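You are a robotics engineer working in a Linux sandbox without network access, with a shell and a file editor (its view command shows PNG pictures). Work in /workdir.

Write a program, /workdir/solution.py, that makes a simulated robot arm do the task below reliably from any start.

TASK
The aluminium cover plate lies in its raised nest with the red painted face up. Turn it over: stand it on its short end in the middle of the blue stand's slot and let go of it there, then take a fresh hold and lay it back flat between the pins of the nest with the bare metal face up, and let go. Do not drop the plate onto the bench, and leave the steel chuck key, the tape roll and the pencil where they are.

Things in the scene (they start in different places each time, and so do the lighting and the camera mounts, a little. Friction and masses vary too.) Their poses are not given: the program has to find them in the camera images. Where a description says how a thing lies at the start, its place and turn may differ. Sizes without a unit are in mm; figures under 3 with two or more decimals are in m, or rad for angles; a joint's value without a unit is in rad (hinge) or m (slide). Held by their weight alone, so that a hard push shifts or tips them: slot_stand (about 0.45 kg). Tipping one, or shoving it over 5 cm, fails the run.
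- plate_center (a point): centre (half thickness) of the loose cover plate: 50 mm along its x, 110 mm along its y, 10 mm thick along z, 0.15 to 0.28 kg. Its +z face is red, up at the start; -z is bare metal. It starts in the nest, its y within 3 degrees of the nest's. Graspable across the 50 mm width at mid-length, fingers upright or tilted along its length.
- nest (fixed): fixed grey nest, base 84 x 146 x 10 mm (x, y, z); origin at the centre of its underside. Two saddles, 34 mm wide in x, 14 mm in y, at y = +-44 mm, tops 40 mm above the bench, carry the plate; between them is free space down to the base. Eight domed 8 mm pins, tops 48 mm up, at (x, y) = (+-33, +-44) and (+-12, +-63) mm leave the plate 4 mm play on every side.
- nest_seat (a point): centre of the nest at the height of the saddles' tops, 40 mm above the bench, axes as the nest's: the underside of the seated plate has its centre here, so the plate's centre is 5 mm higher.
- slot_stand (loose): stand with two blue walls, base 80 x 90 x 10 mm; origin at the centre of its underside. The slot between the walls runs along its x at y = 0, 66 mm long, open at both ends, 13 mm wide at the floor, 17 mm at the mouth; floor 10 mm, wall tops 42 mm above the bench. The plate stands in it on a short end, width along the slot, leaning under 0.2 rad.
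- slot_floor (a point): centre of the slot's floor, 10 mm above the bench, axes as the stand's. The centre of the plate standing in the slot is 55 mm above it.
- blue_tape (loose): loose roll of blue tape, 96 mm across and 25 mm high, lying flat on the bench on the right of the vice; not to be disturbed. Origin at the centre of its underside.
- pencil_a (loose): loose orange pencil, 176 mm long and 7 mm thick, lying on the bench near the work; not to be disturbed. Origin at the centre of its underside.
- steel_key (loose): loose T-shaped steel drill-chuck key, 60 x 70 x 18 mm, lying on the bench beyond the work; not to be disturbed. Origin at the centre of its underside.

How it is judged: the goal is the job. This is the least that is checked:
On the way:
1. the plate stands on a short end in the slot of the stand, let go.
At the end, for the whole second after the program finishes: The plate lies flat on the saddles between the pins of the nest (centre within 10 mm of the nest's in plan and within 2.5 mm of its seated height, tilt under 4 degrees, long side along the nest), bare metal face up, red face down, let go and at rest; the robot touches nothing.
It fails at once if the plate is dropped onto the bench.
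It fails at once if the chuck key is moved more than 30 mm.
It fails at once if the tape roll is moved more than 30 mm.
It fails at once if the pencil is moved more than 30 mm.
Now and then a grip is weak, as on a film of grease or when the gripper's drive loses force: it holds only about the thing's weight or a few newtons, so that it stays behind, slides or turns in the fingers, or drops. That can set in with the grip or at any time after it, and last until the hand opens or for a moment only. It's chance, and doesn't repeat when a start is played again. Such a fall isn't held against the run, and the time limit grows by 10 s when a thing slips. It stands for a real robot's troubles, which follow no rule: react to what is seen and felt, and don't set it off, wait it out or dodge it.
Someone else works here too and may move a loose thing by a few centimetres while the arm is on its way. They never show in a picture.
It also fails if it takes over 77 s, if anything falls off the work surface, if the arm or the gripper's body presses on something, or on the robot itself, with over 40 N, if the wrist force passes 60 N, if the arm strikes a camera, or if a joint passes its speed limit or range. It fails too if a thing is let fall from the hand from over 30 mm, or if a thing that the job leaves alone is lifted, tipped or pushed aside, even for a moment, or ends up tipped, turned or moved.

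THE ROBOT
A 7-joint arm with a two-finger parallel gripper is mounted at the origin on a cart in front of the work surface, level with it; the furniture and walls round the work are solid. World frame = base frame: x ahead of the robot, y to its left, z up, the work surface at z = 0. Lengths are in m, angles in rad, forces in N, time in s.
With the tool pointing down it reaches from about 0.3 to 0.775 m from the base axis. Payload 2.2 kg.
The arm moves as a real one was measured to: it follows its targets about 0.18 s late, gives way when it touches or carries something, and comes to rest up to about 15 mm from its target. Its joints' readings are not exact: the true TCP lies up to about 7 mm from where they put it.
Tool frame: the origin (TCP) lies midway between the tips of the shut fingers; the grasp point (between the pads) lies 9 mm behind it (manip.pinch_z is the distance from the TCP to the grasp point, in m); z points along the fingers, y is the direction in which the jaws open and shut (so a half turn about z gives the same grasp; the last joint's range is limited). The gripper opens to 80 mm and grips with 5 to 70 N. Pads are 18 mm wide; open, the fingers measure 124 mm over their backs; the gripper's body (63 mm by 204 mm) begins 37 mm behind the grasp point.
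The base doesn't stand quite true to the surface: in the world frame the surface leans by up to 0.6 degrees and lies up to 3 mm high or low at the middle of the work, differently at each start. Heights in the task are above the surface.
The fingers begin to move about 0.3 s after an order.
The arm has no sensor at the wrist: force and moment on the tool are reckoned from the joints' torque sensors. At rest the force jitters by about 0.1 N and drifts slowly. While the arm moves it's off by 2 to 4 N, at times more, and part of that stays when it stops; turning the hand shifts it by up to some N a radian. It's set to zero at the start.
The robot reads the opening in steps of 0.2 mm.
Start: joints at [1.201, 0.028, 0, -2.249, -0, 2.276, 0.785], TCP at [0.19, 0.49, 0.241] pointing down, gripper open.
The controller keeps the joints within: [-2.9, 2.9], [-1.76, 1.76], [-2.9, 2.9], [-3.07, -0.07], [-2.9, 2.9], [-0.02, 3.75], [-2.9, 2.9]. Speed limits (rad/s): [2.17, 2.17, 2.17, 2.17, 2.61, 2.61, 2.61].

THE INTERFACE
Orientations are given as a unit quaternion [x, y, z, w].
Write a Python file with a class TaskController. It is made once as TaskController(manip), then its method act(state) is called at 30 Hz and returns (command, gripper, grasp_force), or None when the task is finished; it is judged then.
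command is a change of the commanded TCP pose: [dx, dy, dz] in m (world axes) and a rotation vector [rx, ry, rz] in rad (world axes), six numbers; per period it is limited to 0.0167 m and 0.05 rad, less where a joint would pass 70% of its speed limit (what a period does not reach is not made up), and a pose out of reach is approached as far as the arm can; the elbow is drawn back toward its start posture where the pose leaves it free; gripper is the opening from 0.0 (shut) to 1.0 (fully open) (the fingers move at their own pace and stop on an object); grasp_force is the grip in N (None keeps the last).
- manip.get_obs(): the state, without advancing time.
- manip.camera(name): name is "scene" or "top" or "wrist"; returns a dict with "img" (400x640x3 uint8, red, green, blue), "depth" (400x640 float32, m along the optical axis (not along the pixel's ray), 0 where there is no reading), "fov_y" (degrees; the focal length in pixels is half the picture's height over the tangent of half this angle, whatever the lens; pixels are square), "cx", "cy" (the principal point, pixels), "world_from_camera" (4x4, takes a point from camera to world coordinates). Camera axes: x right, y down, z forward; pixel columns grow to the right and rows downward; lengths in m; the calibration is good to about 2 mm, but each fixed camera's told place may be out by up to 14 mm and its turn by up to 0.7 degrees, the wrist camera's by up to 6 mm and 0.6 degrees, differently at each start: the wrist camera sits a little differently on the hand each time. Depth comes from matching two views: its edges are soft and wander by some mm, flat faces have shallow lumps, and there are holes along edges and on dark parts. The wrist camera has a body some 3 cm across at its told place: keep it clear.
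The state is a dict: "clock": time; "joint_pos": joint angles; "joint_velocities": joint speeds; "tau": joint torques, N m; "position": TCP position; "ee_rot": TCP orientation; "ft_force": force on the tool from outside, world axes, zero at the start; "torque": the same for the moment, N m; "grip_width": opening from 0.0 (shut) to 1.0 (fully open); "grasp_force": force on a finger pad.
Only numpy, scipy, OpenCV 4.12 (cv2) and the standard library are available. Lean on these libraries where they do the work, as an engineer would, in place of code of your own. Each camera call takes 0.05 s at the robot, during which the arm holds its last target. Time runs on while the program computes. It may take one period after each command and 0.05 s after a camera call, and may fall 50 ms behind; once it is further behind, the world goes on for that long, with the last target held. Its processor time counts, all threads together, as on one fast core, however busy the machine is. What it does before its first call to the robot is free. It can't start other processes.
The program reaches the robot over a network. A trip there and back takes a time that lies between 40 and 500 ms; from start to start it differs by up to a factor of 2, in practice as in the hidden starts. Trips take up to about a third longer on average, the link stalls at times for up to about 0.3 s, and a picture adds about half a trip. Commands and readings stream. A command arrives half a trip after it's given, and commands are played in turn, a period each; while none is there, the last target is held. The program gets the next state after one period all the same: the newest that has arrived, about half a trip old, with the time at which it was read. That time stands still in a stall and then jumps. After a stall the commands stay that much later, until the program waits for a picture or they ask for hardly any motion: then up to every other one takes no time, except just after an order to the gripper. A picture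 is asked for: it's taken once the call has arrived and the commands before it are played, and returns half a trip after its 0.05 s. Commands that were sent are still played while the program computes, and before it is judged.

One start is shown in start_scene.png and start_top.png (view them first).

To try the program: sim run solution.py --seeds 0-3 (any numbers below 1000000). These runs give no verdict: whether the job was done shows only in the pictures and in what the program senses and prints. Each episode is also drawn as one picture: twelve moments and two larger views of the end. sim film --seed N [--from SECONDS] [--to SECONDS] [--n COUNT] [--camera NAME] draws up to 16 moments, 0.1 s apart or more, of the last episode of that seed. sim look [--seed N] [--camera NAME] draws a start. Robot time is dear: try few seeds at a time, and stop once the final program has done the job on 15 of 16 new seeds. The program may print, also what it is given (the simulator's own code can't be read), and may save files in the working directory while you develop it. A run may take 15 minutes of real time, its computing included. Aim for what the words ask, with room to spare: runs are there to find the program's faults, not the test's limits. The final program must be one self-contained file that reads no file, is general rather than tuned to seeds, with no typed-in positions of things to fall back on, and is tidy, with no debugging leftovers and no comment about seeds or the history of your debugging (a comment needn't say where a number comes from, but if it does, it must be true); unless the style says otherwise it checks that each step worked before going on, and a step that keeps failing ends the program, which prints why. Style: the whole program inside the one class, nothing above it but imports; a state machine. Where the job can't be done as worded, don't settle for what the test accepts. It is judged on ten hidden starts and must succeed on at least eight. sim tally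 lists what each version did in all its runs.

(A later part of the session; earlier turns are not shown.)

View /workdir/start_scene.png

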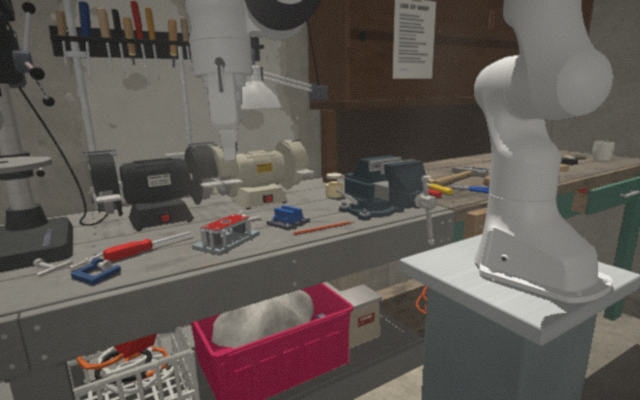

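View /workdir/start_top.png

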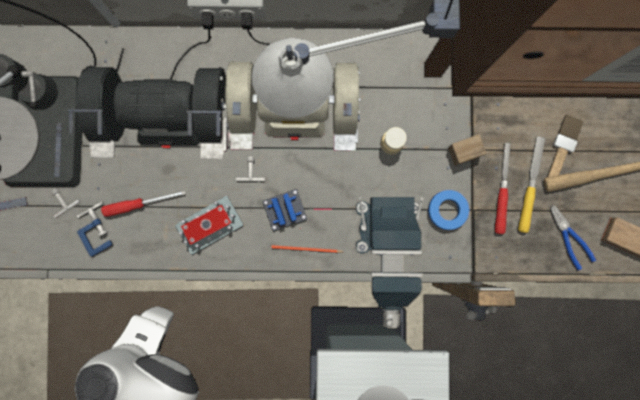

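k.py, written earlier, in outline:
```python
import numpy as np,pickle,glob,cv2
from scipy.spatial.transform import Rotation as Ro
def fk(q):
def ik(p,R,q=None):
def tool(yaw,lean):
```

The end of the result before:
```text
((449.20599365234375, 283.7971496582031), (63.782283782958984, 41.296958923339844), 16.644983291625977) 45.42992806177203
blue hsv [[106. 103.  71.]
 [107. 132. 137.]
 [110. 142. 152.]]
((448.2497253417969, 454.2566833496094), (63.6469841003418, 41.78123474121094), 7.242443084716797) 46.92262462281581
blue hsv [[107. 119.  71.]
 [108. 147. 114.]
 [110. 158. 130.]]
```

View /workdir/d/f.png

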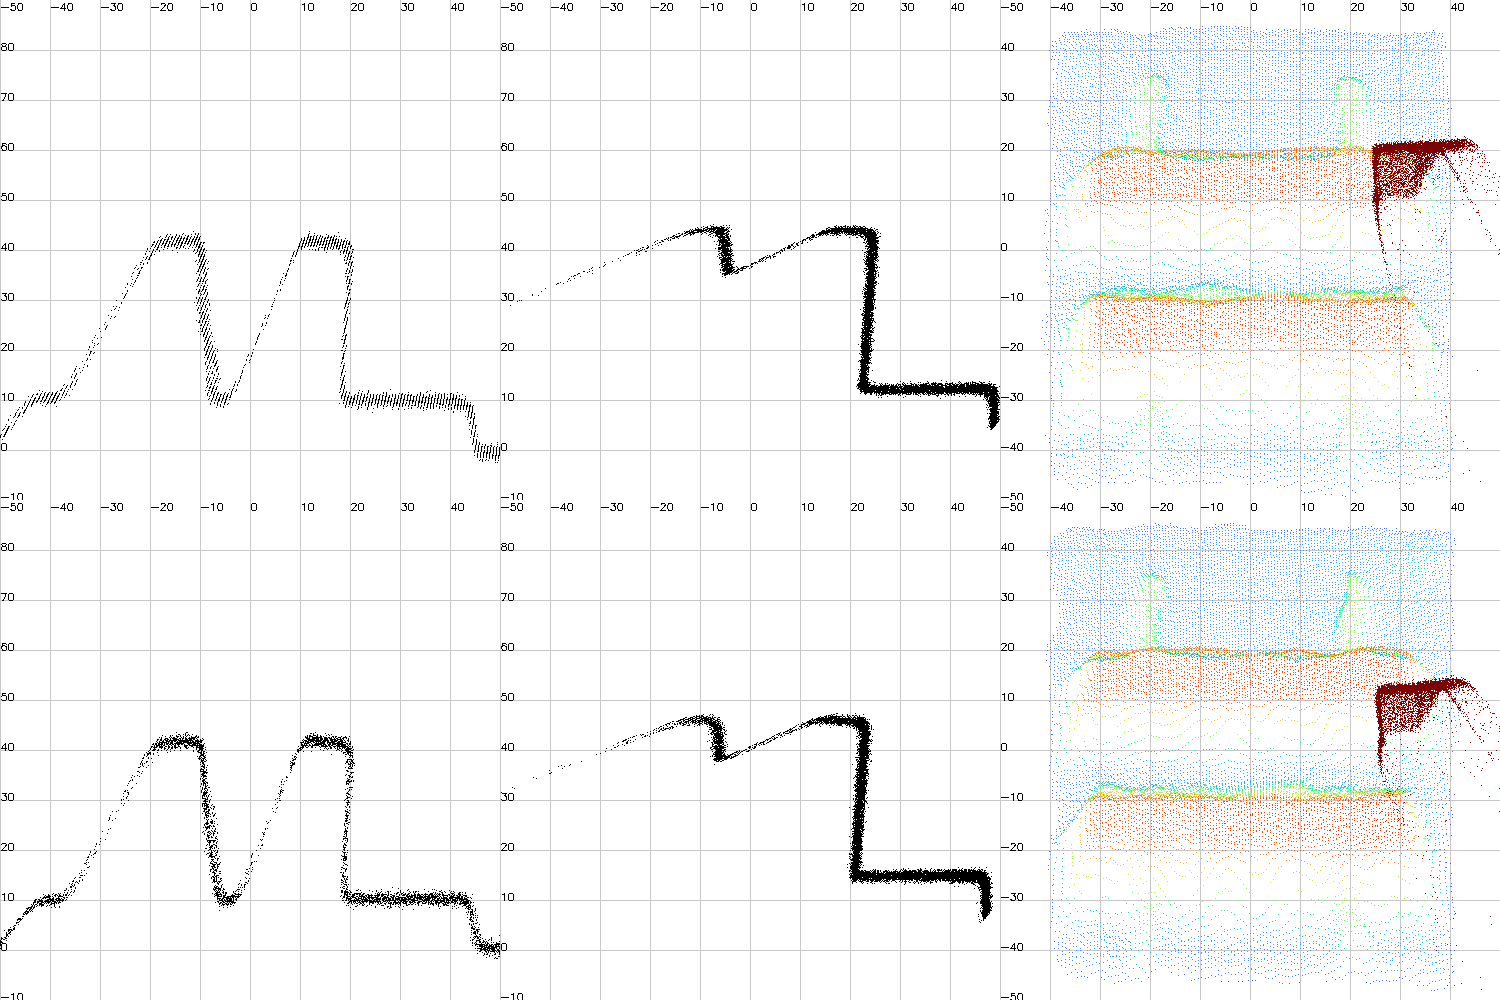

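```bash
cd /workdir; cat > solution.py <<'E'
import itertools
from collections import deque

import cv2
import numpy as np
from scipy.spatial.transform import Rotation


class TaskController:
    """Turns the cover plate over by way of the slot stand.

    The plate is held across its width with the fingers slanted along its length, so a quarter
    turn of the hand stands it in the slot and, after a fresh hold from the bare side, a second
    quarter turn lays it down. Before each precise move the wrist camera measures both the plate
    and its destination, with the hand already turned as it will be at the contact.

    Each `state_*` method is a generator that yields once per control period and returns the name
    of the next state. Poses are 4x4 matrices; the plate's +z is always its red face.
    """

    DT = 1 / 30
    UP = np.array([0.0, 0.0, 1.0])
    PLATE_HALF = np.array([0.025, 0.055, 0.005])
    SEATED = {"nest": 0.045, "stand": 0.065}  # height of the plate's centre in each fixture
    ENTRY = {"nest": 0.008, "stand": 0.032}   # how far the plate goes in below the pins or walls
    SLANT = np.radians(50)                    # between the fingers and the plate's length
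    GRIP_FORCE = 60.0
    CARRY_HEIGHT = 0.125                      # of the plate's centre: it can turn freely there
    MAX_TRIES = 4

    def __init__(self, manip):
        self.manip = manip
        self.models = self.build_models()
        self.fixtures = {}         # poses of the nest and the stand
        self.plate = None          # pose of the plate when last seen
        self.held = None           # pose of the plate in the tool frame
        self.grasp = None          # pose of the tool in the plate's frame
        self.goal = None           # the fixture the plate is on its way to
        self.seat = None           # the pose the plate is to have in that fixture's frame
        self.has_stood = False
        self.tries = {}

        self.camera_mount = None   # told pose of the wrist camera in the tool frame
        self.camera_shift = np.zeros(3)
        self.view = None

        self.obs = None
        self.ref = None            # wanted pose of the tool
        self.sent = None
        self.expected = None
        self.in_flight = None
        self.focus = np.zeros(3)   # point of the tool frame that the servo keeps on its path
        self.yielding = False      # true while the height is left uncorrected, near a contact
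        self.opening = 1.0

        self.state = "locate"
        self.routine = self.state_locate()

    def act(self, state):
        self.obs = state
        if self.ref is None:
            self.reset_servo()
        while self.state not in ("done", "failed"):
            try:
                next(self.routine)
                return self.servo(), self.opening, self.GRIP_FORCE
            except StopIteration as end:
                self.state = end.value
                if self.state not in ("done", "failed"):
                    self.routine = getattr(self, "state_" + self.state)()
        return None

    # ------------------------------------------------------------------ states

    def state_locate(self):
        """Calibrate the wrist camera and find the work roughly from above."""
        if not self.calibrate_camera() or not self.find_from_top():
            yield from self.pause(0.3)
            return self.retry("locate", "the fingers, the plate or the stand can't be made out")
        return "survey"

    def state_survey(self):
        """Measure the nest and the plate in it with the wrist camera."""
        rough = self.fixtures["nest"]
        tool = self.plate @ self.grasp_pose(-1, 1, self.SLANT, 0.0, 0.0)
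        yield from self.move(self.backed_off(tool, 0.14))
        yield from self.settle(0.01, 0.8)
        self.look()
        plate = self.find_lying_plate(rough[:3, 3])
        if plate is None:
            return self.retry("survey", "the plate isn't where the top camera saw it")
        nest = self.upright(plate)
        nest[2, 3] -= self.SEATED["nest"]
        nest, seen = self.fit_fixture("nest", nest, plate)
        if not seen:
            return self.retry("survey", "the nest can't be made out")
        self.fixtures["stand"][:3, 3] += nest[:3, 3] - rough[:3, 3]
        self.fixtures["nest"], self.plate = nest, plate
        return "approach"

    def state_approach(self):
        """Choose a hold, bring the hand near it and measure the plate again from there."""
        self.grasp = self.choose_grasp()
        if self.grasp is None:
            return self.retry("search", "the plate lies where the hand can't get at it")
        self.focus = np.zeros(3)
        for _ in range(2):
            near = self.backed_off(self.plate @ self.grasp, 0.05)
            swing = np.linalg.norm(self.difference(near, self.ref)[3:])
            yield from self.move(near, arch=0.03 * swing)
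            yield from self.settle(0.004, 0.8)
            self.look()
            before, plate = self.plate, self.refind_plate()
            if plate is None:
                return self.retry("search", "the plate isn't where it was")
            self.plate = plate
            if plate[:3, 2] @ before[:3, 2] < 0:
                return self.retry("approach", "the plate shows its other face")
            if np.linalg.norm(plate[:3, 3] - before[:3, 3]) < 0.015:
                return "grip"
        return self.retry("approach", "the plate keeps moving")

    def state_grip(self):
        """Go in along the fingers and shut them."""
        tool = self.plate @ self.grasp
        yield from self.move(self.backed_off(tool, 0.04), speed=0.08)
        force = self.obs["ft_force"]
        for _ in itertools.chain(self.move(tool, speed=0.06), self.settle(0.0015, 1.2)):
            if np.linalg.norm(self.obs["ft_force"] - force) > 14:
                yield from self.withdraw()
                return self.retry("approach", "the hand met something on its way to the plate")
            yield
        self.opening = 0.0
        yield from self.wait_for(lambda: self.obs["grasp_force"] > 0.5 * self.GRIP_FORCE, 1.6)
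        if not self.holding():
            yield from self.withdraw()
            return self.retry("approach", "the fingers didn't shut on the plate's width")
        self.held = np.linalg.inv(self.tool()) @ self.plate
        self.held[1, 3] = 0.0
        return "lift"

    def state_lift(self):
        """Raise the plate clear of the fixtures, along the slot if it stands in it."""
        way = self.UP
        if self.is_standing(self.plate):
            way = self.plate[:3, 1] / self.plate[2, 1]
        rise = max(self.CARRY_HEIGHT - self.plate[2, 3], 0.03)
        if not (yield from self.carrying(self.move(self.moved(self.ref, way * rise), speed=0.12))):
            return "lost"
        return "carry"

    def state_carry(self):
        """Take the plate to a little above its destination and find both from there."""
        if not self.choose_destination():
            return self.fail("the plate is held so that it can't be put down")
        tool = self.placing_pose(self.ENTRY[self.goal] + 0.035)
        camera_side = tool[:3, :3] @ self.camera_mount[:3, 3]
        if self.goal == "stand":
            tool[:2, 3] += 0.3 * camera_side[:2]
        way = itertools.chain(self.move(tool, arch=0.03), self.settle(0.006, 0.7))
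        if not (yield from self.carrying(way)):
            return "lost"
        self.look()
        slip = self.measure_held()
        if slip is None:
            return "lost"
        if slip > 0.012:
            return self.retry("lift", "the plate has slipped in the fingers")
        if not self.refind_fixture(self.goal, self.plate):
            return self.retry("find_fixture", f"the {self.goal} isn't where it was")
        return "align"

    def state_find_fixture(self):
        """Look for the destination from higher up."""
        tool = self.backed_off(self.placing_pose(self.ENTRY[self.goal] + 0.08), 0.12)
        if not (yield from self.carrying(itertools.chain(self.move(tool), self.settle(0.01, 0.7)))):
            return "lost"
        self.look()
        if not self.refind_fixture(self.goal, self.view["tool"] @ self.held):
            return self.retry("find_fixture", f"the {self.goal} can't be found")
        return "carry"

    def state_align(self):
        """Hover just above the fixture and measure plate and fixture once more."""
        tool = self.placing_pose(self.ENTRY[self.goal] + 0.012)
        way = itertools.chain(self.move(tool, speed=0.08), self.settle(0.002, 1.0))
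        if not (yield from self.carrying(way)):
            return "lost"
        self.look()
        before = self.fixtures[self.goal]
        slip = self.measure_held()
        if slip is None or slip > 0.006:
            return self.retry("lift", "the plate has slipped in the fingers")
        if not self.refind_fixture(self.goal, self.plate):
            return self.retry("lift", f"the {self.goal} can't be seen from close by")
        if np.linalg.norm(self.fixtures[self.goal][:3, 3] - before[:3, 3]) > 0.008:
            return self.retry("align", f"the {self.goal} has moved")
        return "lower"

    def state_lower(self):
        """Lower the plate until the fixture carries it."""
        tool = self.placing_pose(self.ENTRY[self.goal] + 0.006)
        way = itertools.chain(self.move(tool, speed=0.04), self.settle(0.0012, 1.5))
        if not (yield from self.carrying(way)):
            return "lost"
        seated = self.placing_pose(0.0)
        forces = deque([self.obs["ft_force"][2]] * 15, maxlen=15)
        self.yielding = True
        way = itertools.chain(self.move(self.placing_pose(-0.006), speed=0.025), self.pause(0.6))
        for _ in way:
            forces.append(self.obs["ft_force"][2])
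            gap = self.offset_at_focus(self.tool(), seated)[2]
            if forces[-1] - forces[0] > (3.0 if gap < 0.002 else 8.0) or gap < -0.001:
                break
            yield
        self.stop()
        yield from self.pause(0.3)
        if not self.holding():
            return "lost"
        if self.offset_at_focus(self.tool(), seated)[2] > 0.004:
            self.yielding = False
            self.plate = self.tool() @ self.held
            return self.retry("lift", f"the plate caught on the {self.goal}")
        return "release"

    def state_release(self):
        """Let go, draw back and see whether the plate is as it should be."""
        self.plate = self.tool() @ self.held
        yield from self.withdraw(0.06 if self.goal == "stand" else 0.09)
        self.look()
        plate = self.refind_plate()
        if plate is None:
            return self.retry("search", f"the plate didn't stay in the {self.goal}")
        self.plate = plate
        self.refind_fixture(self.goal, plate)
        return self.assess()

    def state_lost(self):
        """The plate has left the fingers: open them and get clear."""
        self.plate = self.tool() @ self.held
        self.stop()
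        self.yielding = False
        self.opening = 1.0
        yield from self.pause(0.5)
        return self.retry("search", "the plate has slipped out of the fingers")

    def state_search(self):
        """Look down on the work, first where the plate last was, to find it in whatever pose."""
        self.focus = np.zeros(3)
        nest, stand = (self.fixtures[name][:3, 3] for name in ("nest", "stand"))
        yield from self.move(self.moved(self.ref, self.UP * max(0.14 - self.ref[2, 3], 0.0)))
        for spot in (self.plate[:3, 3], nest, stand, (nest + stand) / 2):
            tool = self.upright(self.fixtures["nest"]) @ self.grasp_pose(-1, 1, np.pi / 2, 0.0, 0.0)
            tool[:3, 3] = np.r_[spot[:2], 0.22] + 0.03 * tool[:3, 0]
            yield from self.move(tool)
            yield from self.settle(0.01, 0.6)
            self.look()
            plate = self.find_lying_plate(spot)
            for name in self.fixtures:
                self.refind_fixture(name, plate)
            if plate is None:
                plate = self.find_standing_plate()
            if plate is not None:
                self.plate = plate
                return self.assess()
        return self.fail("the plate can't be found")

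    # --------------------------------------------------------------- decisions

    def retry(self, state, why):
        self.tries[why] = self.tries.get(why, 0) + 1
        if self.tries[why] >= self.MAX_TRIES:
            return self.fail(f"{why}, {self.MAX_TRIES} times over")
        print(f"{self.obs['clock']:.1f} s: {why}; going on with '{state}'")
        return state

    def fail(self, why):
        print(f"{self.obs['clock']:.1f} s: giving up: {why}")
        return "failed"

    def assess(self):
        """The next state, given where the free plate has been seen."""
        in_stand = np.linalg.inv(self.fixtures["stand"]) @ self.plate
        foot = in_stand[:3, 3] - np.sign(in_stand[2, 1]) * self.PLATE_HALF[1] * in_stand[:3, 1]
        if self.is_standing(in_stand) and np.all(abs(foot - [0, 0, 0.01]) < [0.008, 0.005, 0.005]):
            self.has_stood = True
            print(f"{self.obs['clock']:.1f} s: the plate stands in the slot")
            return "approach"
        in_nest = np.linalg.inv(self.fixtures["nest"]) @ self.plate
        off = in_nest[:3, 3] - self.UP * self.SEATED["nest"]
        flat_and_bare = in_nest[2, 2] < -np.cos(np.radians(2.5))
        between_pins = abs(in_nest[0, 1]) < 0.12 and np.all(abs(off) < [0.006, 0.007, 0.002])
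        if self.has_stood and flat_and_bare and between_pins:
            print(f"{self.obs['clock']:.1f} s: the plate lies in the nest, bare face up")
            return "done"
        return self.retry("approach", "the plate needs another hold")

    def choose_grasp(self):
        """The first hold, in order of preference, for which the hand has room."""
        plate = self.plate
        along = np.sign(plate[1, 1]) or 1.0
        if self.is_standing(plate):
            holds = [(np.sign(plate[2, 1]), -1, self.SLANT)]
        else:
            face = np.sign(plate[2, 2])
            holds = [(-along, face, self.SLANT), (along, face, np.pi / 2)]
            if self.has_stood and face < 0:
                holds.reverse()
        points = self.view["points"][::3]
        points = points[np.linalg.norm(points - plate[:3, 3], axis=1) < 0.16]
        points = points[~self.inside(points, plate, self.PLATE_HALF + 0.005)]
        points = np.vstack([points] + [self.outline(name) for name in self.fixtures])
        for end, face, slant in holds:
            shifts = (0.008, 0.0, 0.018) if slant < np.pi / 2 else (0.0, 0.012, -0.012, 0.024, -0.024)
            for raised, shift in itertools.product((0.0, 0.004, 0.007, 0.010), shifts):
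                grasp = self.grasp_pose(end, face, slant, shift, raised)
                if (plate @ grasp)[0, 1] < 0:
                    grasp = grasp @ self.pose(turn=[0, 0, np.pi])
                if self.hand_has_room(plate @ grasp, points, 0.04):
                    return grasp
        return None

    def grasp_pose(self, end, face, slant, shift, raised):
        """Tool pose in the plate's frame, the hand leaning toward one end over one face."""
        z = -np.array([0.0, end * np.cos(slant), face * np.sin(slant)])
        y = np.array([1.0, 0.0, 0.0])
        tool = np.eye(4)
        tool[:3, :3] = np.c_[np.cross(y, z), y, z]
        tool[:3, 3] = np.array([0.0, end * shift, face * raised]) + self.manip.pinch_z * z
        return tool

    def choose_destination(self):
        """Set the fixture and the plate's pose in it that the present hold allows."""
        poses = {"stand": [], "nest": [], "red up": []}
        for quarter, half in itertools.product(range(4), range(2)):
            turn = Rotation.from_euler("xz", [90 * quarter, 180 * half], degrees=True).as_rotvec()
            goal = "stand" if quarter % 2 else "nest"
            seat = self.pose(self.UP * self.SEATED[goal], turn)
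            poses["red up" if quarter == 0 else goal].append((goal, seat))
        order = ("nest", "stand", "red up") if self.has_stood else ("stand", "nest", "red up")
        points = np.vstack([self.outline(name) for name in self.fixtures])
        for steepest, kind in itertools.product(np.radians([62, 70]), order):
            for self.goal, self.seat in poses[kind]:
                tool = self.placing_pose(0.0)
                usable = tool[0, 1] > 0 and -tool[2, 2] > np.cos(steepest)
                if usable and self.hand_has_room(tool, points, self.PLATE_HALF[0]):
                    lowest = self.seat[2, :3] * [0, self.PLATE_HALF[1], 0]
                    self.focus = self.apply(self.held, -lowest)
                    return True
        return False

    def placing_pose(self, height):
        """Tool pose that puts the held plate `height` above its place in the destination."""
        plate = self.fixtures[self.goal] @ self.moved(self.seat, self.UP * height)
        return plate @ np.linalg.inv(self.held)

    def hand_has_room(self, tool, points, half_gap):
        """Whether fingers, body and camera, with the way in behind them, are free of `points`."""
        x, y, z = self.apply(np.linalg.inv(tool), points).T
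        fingers = (abs(x) < 0.0105) & (abs(y) > 0.024) & (abs(y) < half_gap + 0.02) & (z < 0.001)
        body = (abs(x) < 0.033) & (abs(y) < 0.105) & (z < -0.034 - self.manip.pinch_z)
        camera = self.camera_mount[:3, 3] + self.camera_shift
        near_camera = np.linalg.norm(np.c_[x, y, z] - camera, axis=1) < 0.02
        return np.count_nonzero(fingers | body | near_camera) < 3

    def holding(self):
        return abs(self.obs["grip_width"] * 0.08 - 2 * self.PLATE_HALF[0]) < 0.004

    @staticmethod
    def is_standing(plate):
        return abs(plate[2, 1]) > 0.9

    # ------------------------------------------------------------------ motion

    def reset_servo(self):
        self.ref = self.sent = self.expected = self.tool()
        self.in_flight = deque([(self.ref, np.zeros(6))] * 6, maxlen=6)
        self.unseen = np.zeros(6)

    def servo(self):
        """The step of the wanted pose plus a correction for the joints' friction and sag.

        The measured pose is compared with the wanted one as the link and the arm delay it, and
        corrections that are still on their way aren't given twice.
        """
        lag = 0.2
        arrived, correction = self.in_flight[0]
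        self.expected = self.stepped(self.expected, lag * self.difference(arrived, self.expected))
        self.unseen -= lag * (self.unseen - sum(c for _, c in self.in_flight))
        self.unseen -= 0.0 * correction
        tool = self.tool()
        error = self.difference(self.expected, tool) - self.unseen
        behind = self.difference(self.ref, self.expected)
        calm = 1 / (1 + (np.linalg.norm(behind[:3]) / 0.02) ** 2 + (np.linalg.norm(behind[3:]) / 0.06) ** 2)
        arm = tool[:3, :3] @ self.focus
        turn = 0.05 * calm * error[3:]
        shift = 0.11 * calm * (error[:3] + np.cross(error[3:], arm))
        if self.yielding:
            shift[2] = 0.0
        correction = np.r_[shift - np.cross(turn, arm), turn]
        self.in_flight.append((self.ref, correction))
        self.unseen += correction
        step = self.difference(self.ref, self.sent) + correction
        self.sent = self.ref
        return step

    def move(self, target, speed=0.25, arch=0.0):
        """Lead the tool to `target` in a straight line, or over an arch of the given height."""
        start = self.ref
        way = self.difference(target, start)
        cruise = max((np.linalg.norm(way[:3]) + arch) / speed, np.linalg.norm(way[3:]) / 0.85)
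        ramp = np.hanning(int(np.clip(cruise / self.DT, 3, 12)) + 2)
        progress = np.cumsum(np.convolve(np.ones(int(cruise / self.DT) + 1), ramp)[1:-1])
        for share in progress / progress[-1]:
            self.ref = self.moved(self.stepped(start, share * way), self.UP * arch * np.sin(np.pi * share))
            yield

    def settle(self, tolerance, patience):
        """Wait until the arm has caught up and rests within `tolerance` of the wanted pose."""
        yield from self.pause(0.3)
        good = 0
        for _ in self.pause(patience):
            near = np.linalg.norm(self.offset_at_focus(self.tool(), self.ref)) < tolerance
            good = good + 1 if near else 0
            if good >= 4:
                return
            yield

    def stop(self):
        """Take back the part of the move that the arm hasn't made yet."""
        self.ref = self.stepped(self.ref, self.difference(self.expected, self.ref))

    def withdraw(self, distance=0.05):
        """Open the fingers and back away along them."""
        self.opening = 1.0
        yield from self.wait_for(lambda: self.obs["grip_width"] > 0.85, 1.5)
        self.yielding = False
        self.focus = np.zeros(3)
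        yield from self.move(self.backed_off(self.ref, distance), speed=0.12)
        yield from self.settle(0.006, 0.4)

    def carrying(self, motion):
        """Play `motion` for as long as the plate stays in the fingers; true if it did."""
        for _ in motion:
            if not self.holding():
                return False
            yield
        return True

    def pause(self, seconds):
        for _ in range(round(seconds / self.DT)):
            yield

    def wait_for(self, condition, patience):
        for _ in self.pause(patience):
            if condition():
                return
            yield

    def tool(self):
        return self.pose(self.obs["position"], Rotation.from_quat(self.obs["ee_rot"]).as_rotvec())

    def offset_at_focus(self, a, b):
        return self.apply(a, self.focus) - self.apply(b, self.focus)

    # -------------------------------------------------------------- perception

    @staticmethod
    def rays(picture, rows, columns):
        """Camera-frame points at unit depth behind the given pixels."""
        focal = picture["img"].shape[0] / 2 / np.tan(np.radians(picture["fov_y"]) / 2)
        x, y = (columns - picture["cx"]) / focal, (rows - picture["cy"]) / focal
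        return np.stack([x, y, np.ones_like(x)], axis=-1)

    @staticmethod
    def colours(image):
        """Masks of the red and of the blue pixels."""
        hue, saturation, value = cv2.split(cv2.cvtColor(image, cv2.COLOR_RGB2HSV))
        vivid = (saturation > 95) & (value > 25)
        return vivid & ((hue < 6) | (hue > 170)), vivid & (hue > 101) & (hue < 118)

    def look(self):
        """Take a wrist picture and keep it as coloured world points, less the smeared edges."""
        picture = self.manip.camera("wrist")
        if self.camera_mount is None:
            self.camera_mount = np.linalg.inv(self.tool()) @ picture["world_from_camera"]
        tool = picture["world_from_camera"] @ np.linalg.inv(self.camera_mount)
        camera = tool @ self.moved(self.camera_mount, self.camera_shift)
        depth = cv2.medianBlur(picture["depth"], 5)
        jump = cv2.morphologyEx(depth, cv2.MORPH_GRADIENT, np.ones((3, 3)))
        sound = ((depth > 0) & (depth < 0.6) & (jump < 0.04 * depth))[::2, ::2]
        rays = self.rays(picture, *np.mgrid[0:depth.shape[0]:2, 0:depth.shape[1]:2])
        grid = self.apply(camera, rays * depth[::2, ::2, None])
        red, blue = self.colours(picture["img"][::2, ::2].copy())
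        self.view = {"tool": tool, "camera": camera, "grid": grid, "sound": sound,
                     "depth": depth[::2, ::2], "corners": (rays[0, 0], rays[-1, -1]),
                     "points": grid[sound], "red": red[sound], "blue": blue[sound]}

    def calibrate_camera(self):
        """Find how far the wrist camera sits from its told place, by the open fingers' pads."""
        self.camera_shift = np.zeros(3)
        self.look()
        points = self.apply(np.linalg.inv(self.view["tool"]), self.view["points"])
        points = points[(abs(points[:, 0]) < 0.02) & (abs(points[:, 2] + 0.012) < 0.02)]
        corners = []
        for side in (-1, 1):
            x, y, z = (points[points[:, 1] * side > 0.025] * [1, side, 1]).T
            if len(x) < 200:
                return False
            pad = y < np.percentile(y, 3) + 0.007
            flank = np.percentile(x[pad], 85)
            back = np.median(z[pad & (z < np.percentile(z[pad], 5) + 0.002)])
            on_flank = (x > flank - 0.0015) & (z > back + 0.002) & (z < back + 0.01)
            if np.count_nonzero(on_flank & pad) < 20:
                return False
            corners.append([np.median(x[on_flank & pad]), side * np.percentile(y[on_flank], 3), back])
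        shift = np.array([0.009, 0.0, -2 * self.manip.pinch_z]) - np.mean(corners, axis=0)
        self.camera_shift = shift
        return bool(np.all(abs(shift) < 0.01))

    def find_from_top(self):
        """Rough poses of the plate, the nest and the stand, by colour and size."""
        picture = self.manip.camera("top")
        camera = picture["world_from_camera"]
        found = []
        for mask, height, size in zip(self.colours(picture["img"]), (0.05, 0.035),
                                      ((0.05, 0.11), (0.064, 0.066))):
            mask = cv2.morphologyEx(mask.astype(np.uint8), cv2.MORPH_CLOSE, np.ones((7, 7)))
            best, least = None, 0.03
            for contour in cv2.findContours(mask, cv2.RETR_EXTERNAL, cv2.CHAIN_APPROX_NONE)[0]:
                rays = self.rays(picture, contour[:, 0, 1], contour[:, 0, 0]) @ camera[:3, :3].T
                rim = camera[:3, 3] + rays * (height - camera[2, 3]) / rays[:, 2:]
                centre, sides, yaw = self.rectangle(rim[:, :2])
                filled = cv2.contourArea(rim[:, :2].astype(np.float32)) / np.prod(size)
                misfit = abs(sides - size).sum() + 0.05 * max(0.65 - filled, 0.0)
                if misfit < least and 0.3 < np.linalg.norm(centre) < 0.775:
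                    best, least = (centre, yaw, rim), misfit
            if best is None:
                return False
            found.append(best)
        (nest, nest_yaw, _), (stand, stand_yaw, _) = found
        stand_yaw = (stand_yaw - nest_yaw + np.pi / 4) % (np.pi / 2) - np.pi / 4 + nest_yaw
        self.fixtures = {"nest": self.pose(np.r_[nest, 0.0], self.UP * nest_yaw),
                         "stand": self.pose(np.r_[stand, 0.0], self.UP * stand_yaw)}
        self.plate = self.moved(self.fixtures["nest"], self.UP * self.SEATED["nest"])
        return True

    @staticmethod
    def rectangle(points):
        """Centre, sides (short first) and direction of the short side of the box round 2-D points."""
        centre, sides, degrees = cv2.minAreaRect(np.ascontiguousarray(points, np.float32))
        if sides[0] > sides[1]:
            sides, degrees = sides[::-1], degrees + 90
        return np.array(centre), np.array(sides), np.radians((degrees + 90) % 180 - 90)

    def find_lying_plate(self, near):
        """Pose of the flat patch of the plate's size that is nearest to `near`, or None."""
        view = self.view
        inverse = cv2.GaussianBlur(1 / np.maximum(view["depth"], 0.03), (0, 0), 1.0)
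        bend = sum(abs(cv2.Sobel(inverse, -1, *order)) for order in ((2, 0), (0, 2)))
        flat = (view["sound"] & (bend < 0.035)).astype(np.uint8)
        count, labels, stats, _ = cv2.connectedComponentsWithStats(flat, connectivity=4)
        found = []
        for label in range(1, count):
            if not 500 < stats[label, cv2.CC_STAT_AREA] < 15000:
                continue
            patch = view["grid"][labels == label]
            middle = patch.mean(axis=0)
            normal = np.linalg.eigh(np.cov(patch.T))[1][:, 0]
            normal *= np.sign(normal @ (view["camera"][:3, 3] - middle))
            plane = self.pose(middle, Rotation.align_vectors(normal, self.UP)[0].as_rotvec())
            centre, sides, yaw = self.rectangle(self.apply(np.linalg.inv(plane), patch)[:, :2])
            if 0.035 < sides[0] < 0.056 and 0.085 < sides[1] < 0.118:
                plate = self.fit_plate(plane @ self.pose(np.r_[centre, -0.005], self.UP * yaw))
                if plate is not None:
                    found.append(plate)
        return min(found, key=lambda plate: np.linalg.norm(plate[:3, 3] - near), default=None)

    def find_standing_plate(self):
        """Pose of the plate if its upper end shows above the stand, or None."""
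        stand = self.fixtures["stand"]
        local = self.apply(np.linalg.inv(stand), self.view["points"])
        top = local[np.all(abs(local - [0, 0, 0.12]) < [0.05, 0.035, 0.008], axis=1)]
        if len(top) < 40:
            return None
        x, y, _ = np.median(top, axis=0)
        lean = -y / 0.11
        facing = np.sign(self.plate[:3, 2] @ stand[:3, 1]) or 1.0
        guess = self.pose([x, y / 2, self.SEATED["stand"]], [lean - facing * np.pi / 2, 0, 0])
        return self.fit_plate(stand @ guess)

    def refind_plate(self):
        """Pose of the free plate near where it last was, or None."""
        plate = self.fit_plate(self.plate)
        if plate is None and self.is_standing(self.plate):
            self.refind_fixture("stand", None)
            plate = self.find_standing_plate()
        return plate

    def fit_plate(self, guess, points=None, freedom=(0.01, 0.01, 0.01, 0.2, 0.1, 0.1)):
        """Refine a pose of the plate and tell its faces apart; None if the picture disagrees."""
        view = self.view
        if points is None:
            points = view["points"][self.inside(view["points"], guess, self.PLATE_HALF + 0.015)]
        if len(points) < 100:
            return None
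        plate, _ = self.fit(self.models["plate"], guess, points, freedom)
        local = self.apply(np.linalg.inv(plate), points)
        strip = local[(abs(local[:, 0]) < 0.006) & (abs(local[:, 2]) < 0.007), 1]
        if len(strip) < 20:
            return None
        for end in sorted((-1, 1), key=lambda end: -end * plate[:3, 1] @ view["tool"][:3, 0]):
            beyond = self.apply(plate, [0, end * 0.06, 0])
            if self.in_view(beyond) and not (self.is_standing(plate) and beyond[2] < 0.04):
                reach = np.percentile(end * strip, 99.5)
                plate = plate @ self.pose([0, end * (reach - self.PLATE_HALF[1]), 0])
                break
        if self.agreement(plate) < 0.8:
            return None
        local = self.apply(np.linalg.inv(plate), view["points"])
        facing = np.sign(self.apply(np.linalg.inv(plate), view["camera"][:3, 3])[2])
        face = np.all(abs(local - [0, 0, facing * 0.005]) < [0.021, 0.05, 0.002], axis=1)
        if np.count_nonzero(face) > 300 and (view["red"][face].mean() > 0.3) != (facing > 0):
            plate = plate @ self.pose(turn=[0, np.pi, 0])
        if plate[0, 0] < 0:
            plate = plate @ self.pose(turn=[0, 0, np.pi])
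        return plate

    def agreement(self, plate):
        """Of the camera's rays that would meet the plate and aren't blocked, the share that do."""
        inverse = np.linalg.inv(plate)
        eye = self.apply(inverse, self.view["camera"][:3, 3])
        rays = self.apply(inverse, self.view["points"][::2]) - eye
        length = np.linalg.norm(rays, axis=1)
        half = self.PLATE_HALF - [0.001, 0.001, 0.0]
        planes = (np.array([-half, half]) - eye)[:, None] / (rays + 1e-12) * length[:, None]
        enter, leave = planes.min(axis=0).max(axis=1), planes.max(axis=0).min(axis=1)
        meets = (enter < leave) & (length > enter - 0.004)
        if np.count_nonzero(meets) < 50:
            return 0.0
        ends = rays[meets] + eye
        return np.mean(np.all(abs(ends) < self.PLATE_HALF + 0.002, axis=1)
                       & np.any(abs(ends) > self.PLATE_HALF - 0.002, axis=1))

    def in_view(self, point):
        x, y, z = self.apply(np.linalg.inv(self.view["camera"]), point)
        low, high = self.view["corners"]
        return z > 0 and low[0] < x / z < high[0] and low[1] < y / z < high[1]

    def measure_held(self):
        """Measure the plate in the fingers; how far its ends have moved, or None if it's not seen."""
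        tool, points = self.view["tool"], self.view["points"]
        local = self.apply(np.linalg.inv(tool), points) + self.UP * self.manip.pinch_z
        between = (abs(local[:, 1]) < 0.02) & (np.linalg.norm(local, axis=1) < 0.11)
        between &= points[:, 2] > self.fixtures[self.goal][2, 3] + 0.055
        between |= self.inside(points, tool @ self.held, self.PLATE_HALF + [-0.005, 0.004, 0.004])
        freedom = (1e-5, 0.01, 0.01, 0.1, 1e-4, 1e-4)
        square = self.squared_to_jaws(self.held)
        plate = self.fit_plate(tool @ square, points[between], freedom)
        if plate is None and np.count_nonzero(between) > 100:
            plate = self.fit_plate(tool @ self.guess_held(square, local[between]), points[between], freedom)
        if plate is None:
            return None
        held = np.linalg.inv(tool) @ plate
        ends = np.array([[0, -1, 0], [0, 1, 0]]) * self.PLATE_HALF
        slip = np.linalg.norm(self.apply(held, ends) - self.apply(self.held, ends), axis=1).max()
        self.plate, self.held = plate, held
        return slip

    @staticmethod
    def squared_to_jaws(held):
        """The nearest pose in the tool frame with the plate's sides flat on the pads."""
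        x = np.array([0.0, np.sign(held[1, 0]), 0.0])
        y = held[:3, 1] * [1, 0, 1]
        y /= np.linalg.norm(y)
        square = np.eye(4)
        square[:3] = np.c_[x, y, np.cross(x, y), held[:3, 3] * [1, 0, 1]]
        return square

    def guess_held(self, held, local):
        """Pose in the tool frame of a plate that has turned, from the line that its face makes."""
        local = local * [1, 0, 1]
        local = np.unique(np.round(local / 0.001), axis=0) * 0.001 - self.UP * self.manip.pinch_z
        eye = self.camera_mount[:3, 3]
        best, most = held, 0
        for angle in np.radians(np.arange(-90, 90, 2)):
            turned = self.pose(turn=[0, angle, 0]) @ held
            normal = turned[:3, 2]
            counts, edges = np.histogram(local @ normal, np.arange(-0.03, 0.03, 0.001))
            counts = np.convolve(counts, np.ones(3), "same")
            if counts.max() > most:
                level = edges[counts.argmax()] + 0.0005
                centre = level - np.sign(eye @ normal - level) * self.PLATE_HALF[2]
                turned[:3, 3] += (centre - turned[:3, 3] @ normal) * normal
                best, most = turned, counts.max()
        return best

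    def refind_fixture(self, name, plate):
        """Update a fixture's pose from the last picture; false if it isn't seen."""
        guess = self.fixtures[name]
        pose, seen = self.fit_fixture(name, guess, plate)
        if not seen and name == "stand":
            walls = self.view["points"][self.view["blue"]]
            walls = walls[self.inside(walls, self.moved(guess, self.UP * 0.04), [0.1, 0.1, 0.012])]
            if len(walls) < 100:
                return False
            for across in (0.0, -0.015, 0.015):
                shift = (np.median(walls, axis=0) - guess[:3, 3]) * [1, 1, 0] + across * guess[:3, 1]
                pose, seen = self.fit_fixture(name, self.moved(guess, shift), plate)
                if seen:
                    break
        if seen:
            self.fixtures[name] = pose
        return seen

    def fit_fixture(self, name, guess, plate):
        """Refine a fixture's pose; also tell whether that explains what rises above its base."""
        points = self.view["points"]
        free = np.linalg.norm(self.apply(np.linalg.inv(self.view["tool"]), points)[:, ::2], axis=1) > 0.03
        if plate is not None:
            free &= ~self.inside(points, plate, self.PLATE_HALF + 0.003)
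        reach = np.array([0.06, 0.09 if name == "nest" else 0.065, 0.035])
        free &= self.inside(points, self.moved(guess, self.UP * 0.02), reach)
        points = points[free]
        if len(points) < 200:
            return guess, False
        pose, _ = self.fit(self.models[name], self.upright(guess), points,
                           (0.02, 0.02, 0.02, 0.01, 0.01, 0.2))
        local = self.apply(np.linalg.inv(pose), points)
        high = (local[:, 2] > 0.026) & np.all(abs(local[:, :2]) < reach[:2] - 0.005, axis=1)
        if np.count_nonzero(high) < 60:
            return guess, False
        eye = self.apply(np.linalg.inv(pose), self.view["camera"][:3, 3])
        distance, _ = self.distances(self.models[name], self.thinned(local[high], 800), eye)
        self.quality = np.mean(abs(distance) < 0.002)
        return pose, bool(self.quality > 0.7)

    def fit(self, model, pose, points, freedom):
        """Robust Gauss-Newton fit of a model's visible surface; `freedom` bounds its drift."""
        points = self.thinned(points, 1500)
        prior = np.diag((0.003 / np.array(freedom)) ** 2)
        drift = np.zeros(6)
        for gate in np.repeat([0.02, 0.012, 0.007, 0.004, 0.0025], 4):
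            inverse = np.linalg.inv(pose)
            local = self.apply(inverse, points[::3] if gate > 0.005 else points)
            distance, normal = self.distances(model, local, self.apply(inverse, self.view["camera"][:3, 3]))
            weight = np.maximum(1 - (distance / gate) ** 2, 0) ** 2
            jacobian = np.c_[normal, np.cross(local, normal)]
            weighted = jacobian.T * weight
            step = np.linalg.solve(weighted @ jacobian + prior, weighted @ distance - prior @ drift)
            drift += step
            pose = pose @ self.pose(step[:3], step[3:])
        return pose, np.mean(weight)

    @staticmethod
    def distances(model, points, eye):
        """Distance and direction to each point from the nearest part of a model that faces `eye`."""
        centres, axes, halves, radii = model
        shown = (radii > 0) | (np.einsum("ki,ki->k", eye - centres, axes[:, :, 2]) > 0)
        centres, axes, halves, radii = (part[shown] for part in model)
        local = (points - centres[:, None]) @ axes
        away = local - np.clip(local, -halves[:, None], halves[:, None])
        length = np.sqrt(np.einsum("kni,kni->kn", away, away)) + 1e-9
        part, each = abs(length - radii[:, None]).argmin(axis=0), np.arange(len(points))
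        away, length = away[part, each], length[part, each]
        return length - radii[part], np.einsum("nij,nj->ni", axes[part], away) / length[:, None]

    # ---------------------------------------------------------------- geometry

    @classmethod
    def build_models(cls):
        """Each model is a set of parts: rectangles facing along their third axis, and round pins."""
        def box(centre, half, lean=0.0):
            turn = Rotation.from_rotvec([lean, 0, 0]).as_matrix()
            faces = []
            for axis, side in itertools.product(range(3), (-1, 1)):
                order = [(axis + 1) % 3, (axis + 2) % 3, axis]
                axes = turn[:, order] * side
                faces.append((centre + axes[:, 2] * half[axis], axes,
                              np.array(half)[order] * [1, 1, 0], 0.0))
            return faces

        bench = [(np.zeros(3), np.eye(3), np.array([0.2, 0.2, 0.0]), 0.0)]
        nest = bench + box([0, 0, 0.005], [0.042, 0.073, 0.005])
        stand = bench + box([0, 0, 0.005], [0.04, 0.045, 0.005])
        for side in (-1, 1):
            nest += box([0, side * 0.044, 0.025], [0.017, 0.007, 0.015])
            stand += box([0, side * 0.0135, 0.026], [0.033, 0.006, 0.016], -side * 2 / 32)
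            for x, y in ((-0.033, 0.044), (0.033, 0.044), (-0.012, 0.063), (0.012, 0.063)):
                nest.append((np.array([x, side * y, 0.027]), np.eye(3), np.array([0, 0, 0.017]), 0.004))
        parts = {"nest": nest, "stand": stand, "plate": box(np.zeros(3), cls.PLATE_HALF)}
        return {name: tuple(map(np.array, zip(*model))) for name, model in parts.items()}

    def outline(self, name):
        """World points spread over a fixture's surface."""
        grid = np.array(list(itertools.product(np.linspace(-1, 1, 7), repeat=2)))
        points = []
        for centre, axes, half, radius in list(zip(*self.models[name]))[1:]:
            if radius > 0:
                angle = grid[:, 0] * np.pi
                spread = np.c_[radius * np.cos(angle), radius * np.sin(angle), grid[:, 1] * (half[2] + radius)]
            else:
                spread = np.c_[grid, np.zeros(len(grid))] * half
            points.append(centre + spread @ axes.T)
        return self.apply(self.fixtures[name], np.vstack(points))

    @staticmethod
    def thinned(points, count):
        return points[np.linspace(0, len(points) - 1, min(count, len(points))).astype(int)]

    @classmethod
    def inside(cls, points, pose, half):
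        return np.all(abs(cls.apply(np.linalg.inv(pose), points)) < half, axis=-1)

    @staticmethod
    def pose(place=(0, 0, 0), turn=(0, 0, 0)):
        pose = np.eye(4)
        pose[:3, :3] = Rotation.from_rotvec(turn).as_matrix()
        pose[:3, 3] = place
        return pose

    @staticmethod
    def apply(pose, points):
        return np.asarray(points) @ pose[:3, :3].T + pose[:3, 3]

    @staticmethod
    def moved(pose, shift):
        pose = pose.copy()
        pose[:3, 3] += shift
        return pose

    @classmethod
    def backed_off(cls, tool, distance):
        return cls.moved(tool, -distance * tool[:3, 2])

    @classmethod
    def upright(cls, pose):
        """The level pose at the same place with the same heading of x."""
        return cls.pose(pose[:3, 3], cls.UP * np.arctan2(pose[1, 0], pose[0, 0]))

    @staticmethod
    def difference(a, b):
        """Shift and rotation vector, in world axes, that take pose `b` to pose `a`."""
        return np.r_[a[:3, 3] - b[:3, 3], Rotation.from_matrix(a[:3, :3] @ b[:3, :3].T).as_rotvec()]

    @classmethod
    def stepped(cls, pose, step):
        result = cls.pose(pose[:3, 3] + step[:3], step[3:])
        result[:3, :3] = result[:3, :3] @ pose[:3, :3]
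        return result
E
python3 - <<'E'
s=open('/workdir/solution.py').read()
s=s.replace('''        self.unseen -= lag * (self.unseen - sum(c for _, c in self.in_flight))
        self.unseen -= 0.0 * correction
        tool = self.tool()
        error = self.difference(self.expected, tool) - self.unseen
''','''        self.unseen = (1 - lag) * (self.unseen + correction)
        tool = self.tool()
        pending = self.unseen + sum(later for _, later in list(self.in_flight)[1:])
        error = self.difference(self.expected, tool) - pending
''').replace("        self.unseen += correction\n","").replace("        self.in_flight = None\n","        self.in_flight = None\n        self.unseen = None\n")
open('/workdir/solution.py','w').write(s)
E
cat > off.py <<'E'
from k import *
import time
from solution import TaskController as TC
class M:
    pinch_z=.0088
    def camera(s,n): return s.top if n=='top' else s.w
def show(T): return '%s rot %s'%((T[:3,3]*1000).round(1),Ro.from_matrix(T[:3,:3]).as_euler('xyz',degrees=True).round(1)) if T is not None else None
if __name__=='__main__':
  for f in sorted(glob.glob('d/p1*.pkl')):
    d=pickle.load(open(f,'rb'));m=M();m.top=d['top'];m.w=d['wrist'];c=TC(m);c.obs=d['st']
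    print(c.calibrate_camera(),c.camera_shift*1000,c.find_from_top(),[show(x) for x in c.fixtures.values()])
  rng=np.random.default_rng(0)
  for f in sorted(glob.glob('d/q*.pkl')):
    log,pics=pickle.load(open(f,'rb'));D={n:(c,st) for n,c,st in pics}
    m=M();m.top=D['top'][0];m.w=D['start'][0];c=TC(m);c.obs=D['start'][1]
    print(c.calibrate_camera(),c.camera_shift*1000,c.find_from_top())
    for n in('nestV','nestB','nestA'):
        m.w=D[n][0];t=time.process_time();c.look();t1=time.process_time()
        p=c.find_lying_plate(np.zeros(3)) if n=='nestV' else c.fit_plate(c.plate);t2=time.process_time();c.plate=p
        print(n,'plate',show(p),c.agreement(p))
        if n=='nestV': c.fixtures['nest']=c.moved(c.upright(p),[0,0,-.045])
        t3=time.process_time();print('   nest',c.refind_fixture('nest',p),show(c.fixtures['nest']),c.quality,t1-t,t2-t1,time.process_time()-t3)
        g=c.fixtures['nest'];E=[];F=[]
        for i in range(12):
            e=c.pose(rng.uniform(-.007,.007,3),[0,0,rng.uniform(-.03,.03)])
            q,ok=c.fit_fixture('nest',g@e,p);E.append((round(1000*float(np.linalg.norm(q[:3,3]-g[:3,3])),1),ok))
            q=c.fit_plate(p@e);F.append(None if q is None else round(1000*float(np.linalg.norm(q[:3,3]-p[:3,3])),1))
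        print('   ',E,'\n   ',F)
    for n in('standV','standB','standA'):
        m.w=D[n][0];c.look();print(n,c.refind_fixture('stand',None),show(c.fixtures['stand']),c.quality)
        g=c.fixtures['stand'];E=[]
        for i in range(16):
            c.fixtures['stand']=g@c.pose(rng.uniform(-1,1,3)*[.04,.04,.006],[0,0,rng.uniform(-.2,.2)])
            ok=c.refind_fixture('stand',None);E.append((round(1000*float(np.linalg.norm(c.fixtures['stand'][:3,3]-g[:3,3])),1),ok))
        c.fixtures['stand']=g;print('   ',E)
E
OMP_NUM_THREADS=1 python3 off.py
```

```text
True [3.4839 3.8478 1.273 ] True ['[414.2 508.3   0. ] rot [ 0.   0.  29.7]', '[435.4 303.8   0. ] rot [ 0.   0.  16.5]']
True [ 5.2137 -1.1605  0.015 ] True ['[439.9 210.6   0. ] rot [0.  0.  7.4]', '[432.6 469.2   0. ] rot [0.  0.  5.9]']
True [ 0.5108 -0.5611  2.6792] True ['[399.6 447.7   0. ] rot [ 0.   0.  20.4]', '[465.3 240.2   0. ] rot [0.  0.  9.6]']
True [ 3.7546 -2.1092  2.7226] True ['[494.3 211.6   0. ] rot [0.  0.  7.3]', '[502.4 426.6   0. ] rot [ 0.   0.  23.9]']
True [3.355  3.9107 1.3217] True
nestV plate [433.2 492.4  48.2] rot [-0.4 -0.5 29.3] 0.9985059760956175
   nest True [434.3 492.1   3.1] rot [-0.4 -0.5 30.5] 0.9823008849557522 0.010814035999999971 0.036538826000000024 0.03010745699999995
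    [(0.4, True), (0.6, True), (0.0, True), (0.4, True), (0.5, True), (0.3, True), (0.4, True), (0.7, True), (0.3, True), (0.2, True), (0.7, True), (0.1, True)] 
    [0.9, 1.8, 0.6, 0.9, 9.6, 1.9, 1.4, 2.4, 1.9, 0.8, 1.6, 0.2]
nestB plate [433.1 489.9  45.2] rot [-0.9 -0.1 29.4] 0.9575808483830324
   nest True [431.8 489.2   0. ] rot [-0.9  0.  30.6] 0.8033333333333333 0.00813809600000015 0.018273320000000037 0.02671017099999995
    [(0.0, True), (0.1, True), (0.1, True), (0.2, True), (0.1, True), (0.0, True), (0.3, True), (0.1, True), (0.0, True), (0.2, True), (0.1, True), (0.3, True)] 
    [6.9, 4.1, 1.3, 2.5, 4.1, 3.7, 1.4, 0.6, 3.7, 3.2, 2.7, 3.8]
nestA plate [430.5 494.6  49.7] rot [-0.3 -0.7 30.1] 0.999104744852283
   nest True [433.6 494.7   4.6] rot [-0.2 -0.7 30.5] 0.99625 0.00741053299999983 0.021015311000000203 0.02836112500000043
    [(0.1, True), (0.0, True), (0.0, True), (0.0, True), (0.1, True), (0.1, True), (0.1, True), (0.0, True), (0.0, True), (0.1, True), (0.1, True), (0.0, True)] 
    [7.3, None, None, None, 2.5, 3.3, None, 0.1, None, 2.7, 3.1, 0.1]
standV True [452.3 287.    2.2] rot [-0.4 -0.3 16.6] 0.965
    [(0.4, True), (0.5, True), (5.9, True), (0.1, True), (8.5, True), (0.9, True), (1.0, True), (2.5, True), (1.3, True), (0.4, True), (0.6, True), (0.8, True), (0.4, True), (0.4, True), (0.1, True), (0.4, True)]
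standB True [448.7 283.5  -0.8] rot [-0.7  0.4 16.7] 0.96375
    [(0.8, True), (9.2, True), (1.2, True), (9.2, True), (19.4, True), (2.6, True), (0.3, True), (0.9, True), (1.5, True), (2.8, True), (1.1, True), (1.7, True), (1.1, True), (0.3, True), (6.8, True), (0.3, True)]
standA True [451.1 290.    2.4] rot [ 0.2 -0.4 17. ] 0.995
    [(3.2, True), (2.8, True), (1.4, True), (2.4, True), (0.0, True), (1.4, True), (1.8, True), (3.7, True), (4.5, True), (21.0, True), (13.4, True), (14.3, True), (3.3, True), (5.5, True), (5.0, True), (0.6, True)]
True [ 5.2653 -1.2215 -0.0032] True
nestV plate [434.8 204.4  47.3] rot [ 0.  -1.5  7.8] 0.9971264367816092
   nest True [436.4 205.1   2.4] rot [-0.  -1.3  8.2] 0.9598765432098766 0.010425785999999881 0.029363376000000052 0.031908834999999414
    [(0.7, True), (0.4, True), (0.4, True), (0.5, True), (0.6, True), (0.2, True), (0.3, True), (0.2, True), (0.5, True), (0.3, True), (0.3, True), (0.5, True)] 
    [0.0, 1.2, 0.1, 0.1, 2.3, 0.6, 4.4, 0.0, 1.4, 0.3, 0.0, 0.3]
nestB plate [430.2 201.2  44.4] rot [-0.6 -0.3  9. ] 0.9962728289228475
   nest True [430.9 200.7  -0.5] rot [-0.5 -0.2  7.7] 0.9917695473251029 0.007172783000000571 0.0188885799999996 0.038861090000000154
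    [(0.7, True), (0.6, True), (0.3, True), (0.7, True), (0.4, True), (0.5, True), (0.3, True), (0.3, True), (0.5, True), (0.4, True), (0.3, True), (0.6, True)] 
    [0.0, 0.0, 0.1, 0.2, 0.1, 0.0, 0.2, 0.1, 0.1, 0.1, 0.1, 0.0]
nestA plate [433.9 214.6  46.7] rot [ 0.4 -1.6  8.4] 0.8666666666666667
   nest True [436.9 207.7   1.8] rot [ 0.3 -1.6  8.8] 0.9775 0.009757611999999583 0.02408046199999969 0.03522011200000019
    [(0.6, True), (0.5, True), (0.6, True), (7.5, True), (0.2, True), (0.7, True), (0.7, True), (0.7, True), (0.7, True), (3.8, True), (0.6, True), (0.7, True)] 
    [0.7, 0.0, 1.2, 0.5, 1.1, 2.5, 6.6, 5.6, 2.9, 0.6, 2.5, 2.6]
standV True [444.5 458.6   5.1] rot [ 0.3 -1.5  7.2] 0.9375
    [(7.0, True), (3.1, True), (5.2, True), (1.9, True), (2.4, True), (2.4, True), (10.2, True), (2.5, True), (1.5, True), (3.2, True), (0.9, True), (1.9, True), (14.8, True), (9.1, True), (2.4, True), (5.9, True)]
standB True [445.  456.3   2.3] rot [-0.  -0.8  7.2] 0.9575
    [(5.7, True), (2.0, True), (7.0, True), (2.0, True), (2.1, True), (2.1, True), (2.6, True), (7.3, True), (7.5, True), (1.4, True), (2.8, True), (6.3, True), (5.6, True), (2.3, True), (10.6, True), (0.5, True)]
standA True [447.  460.3   5.8] rot [ 0.4 -1.8  7.5] 0.995
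    [(0.9, True), (5.3, True), (12.9, True), (1.3, True), (1.5, True), (6.4, True), (12.6, True), (0.3, True), (3.6, True), (15.5, True), (11.8, True), (1.8, True), (2.0, True), (2.4, True), (13.4, True), (1.3, True)]
```

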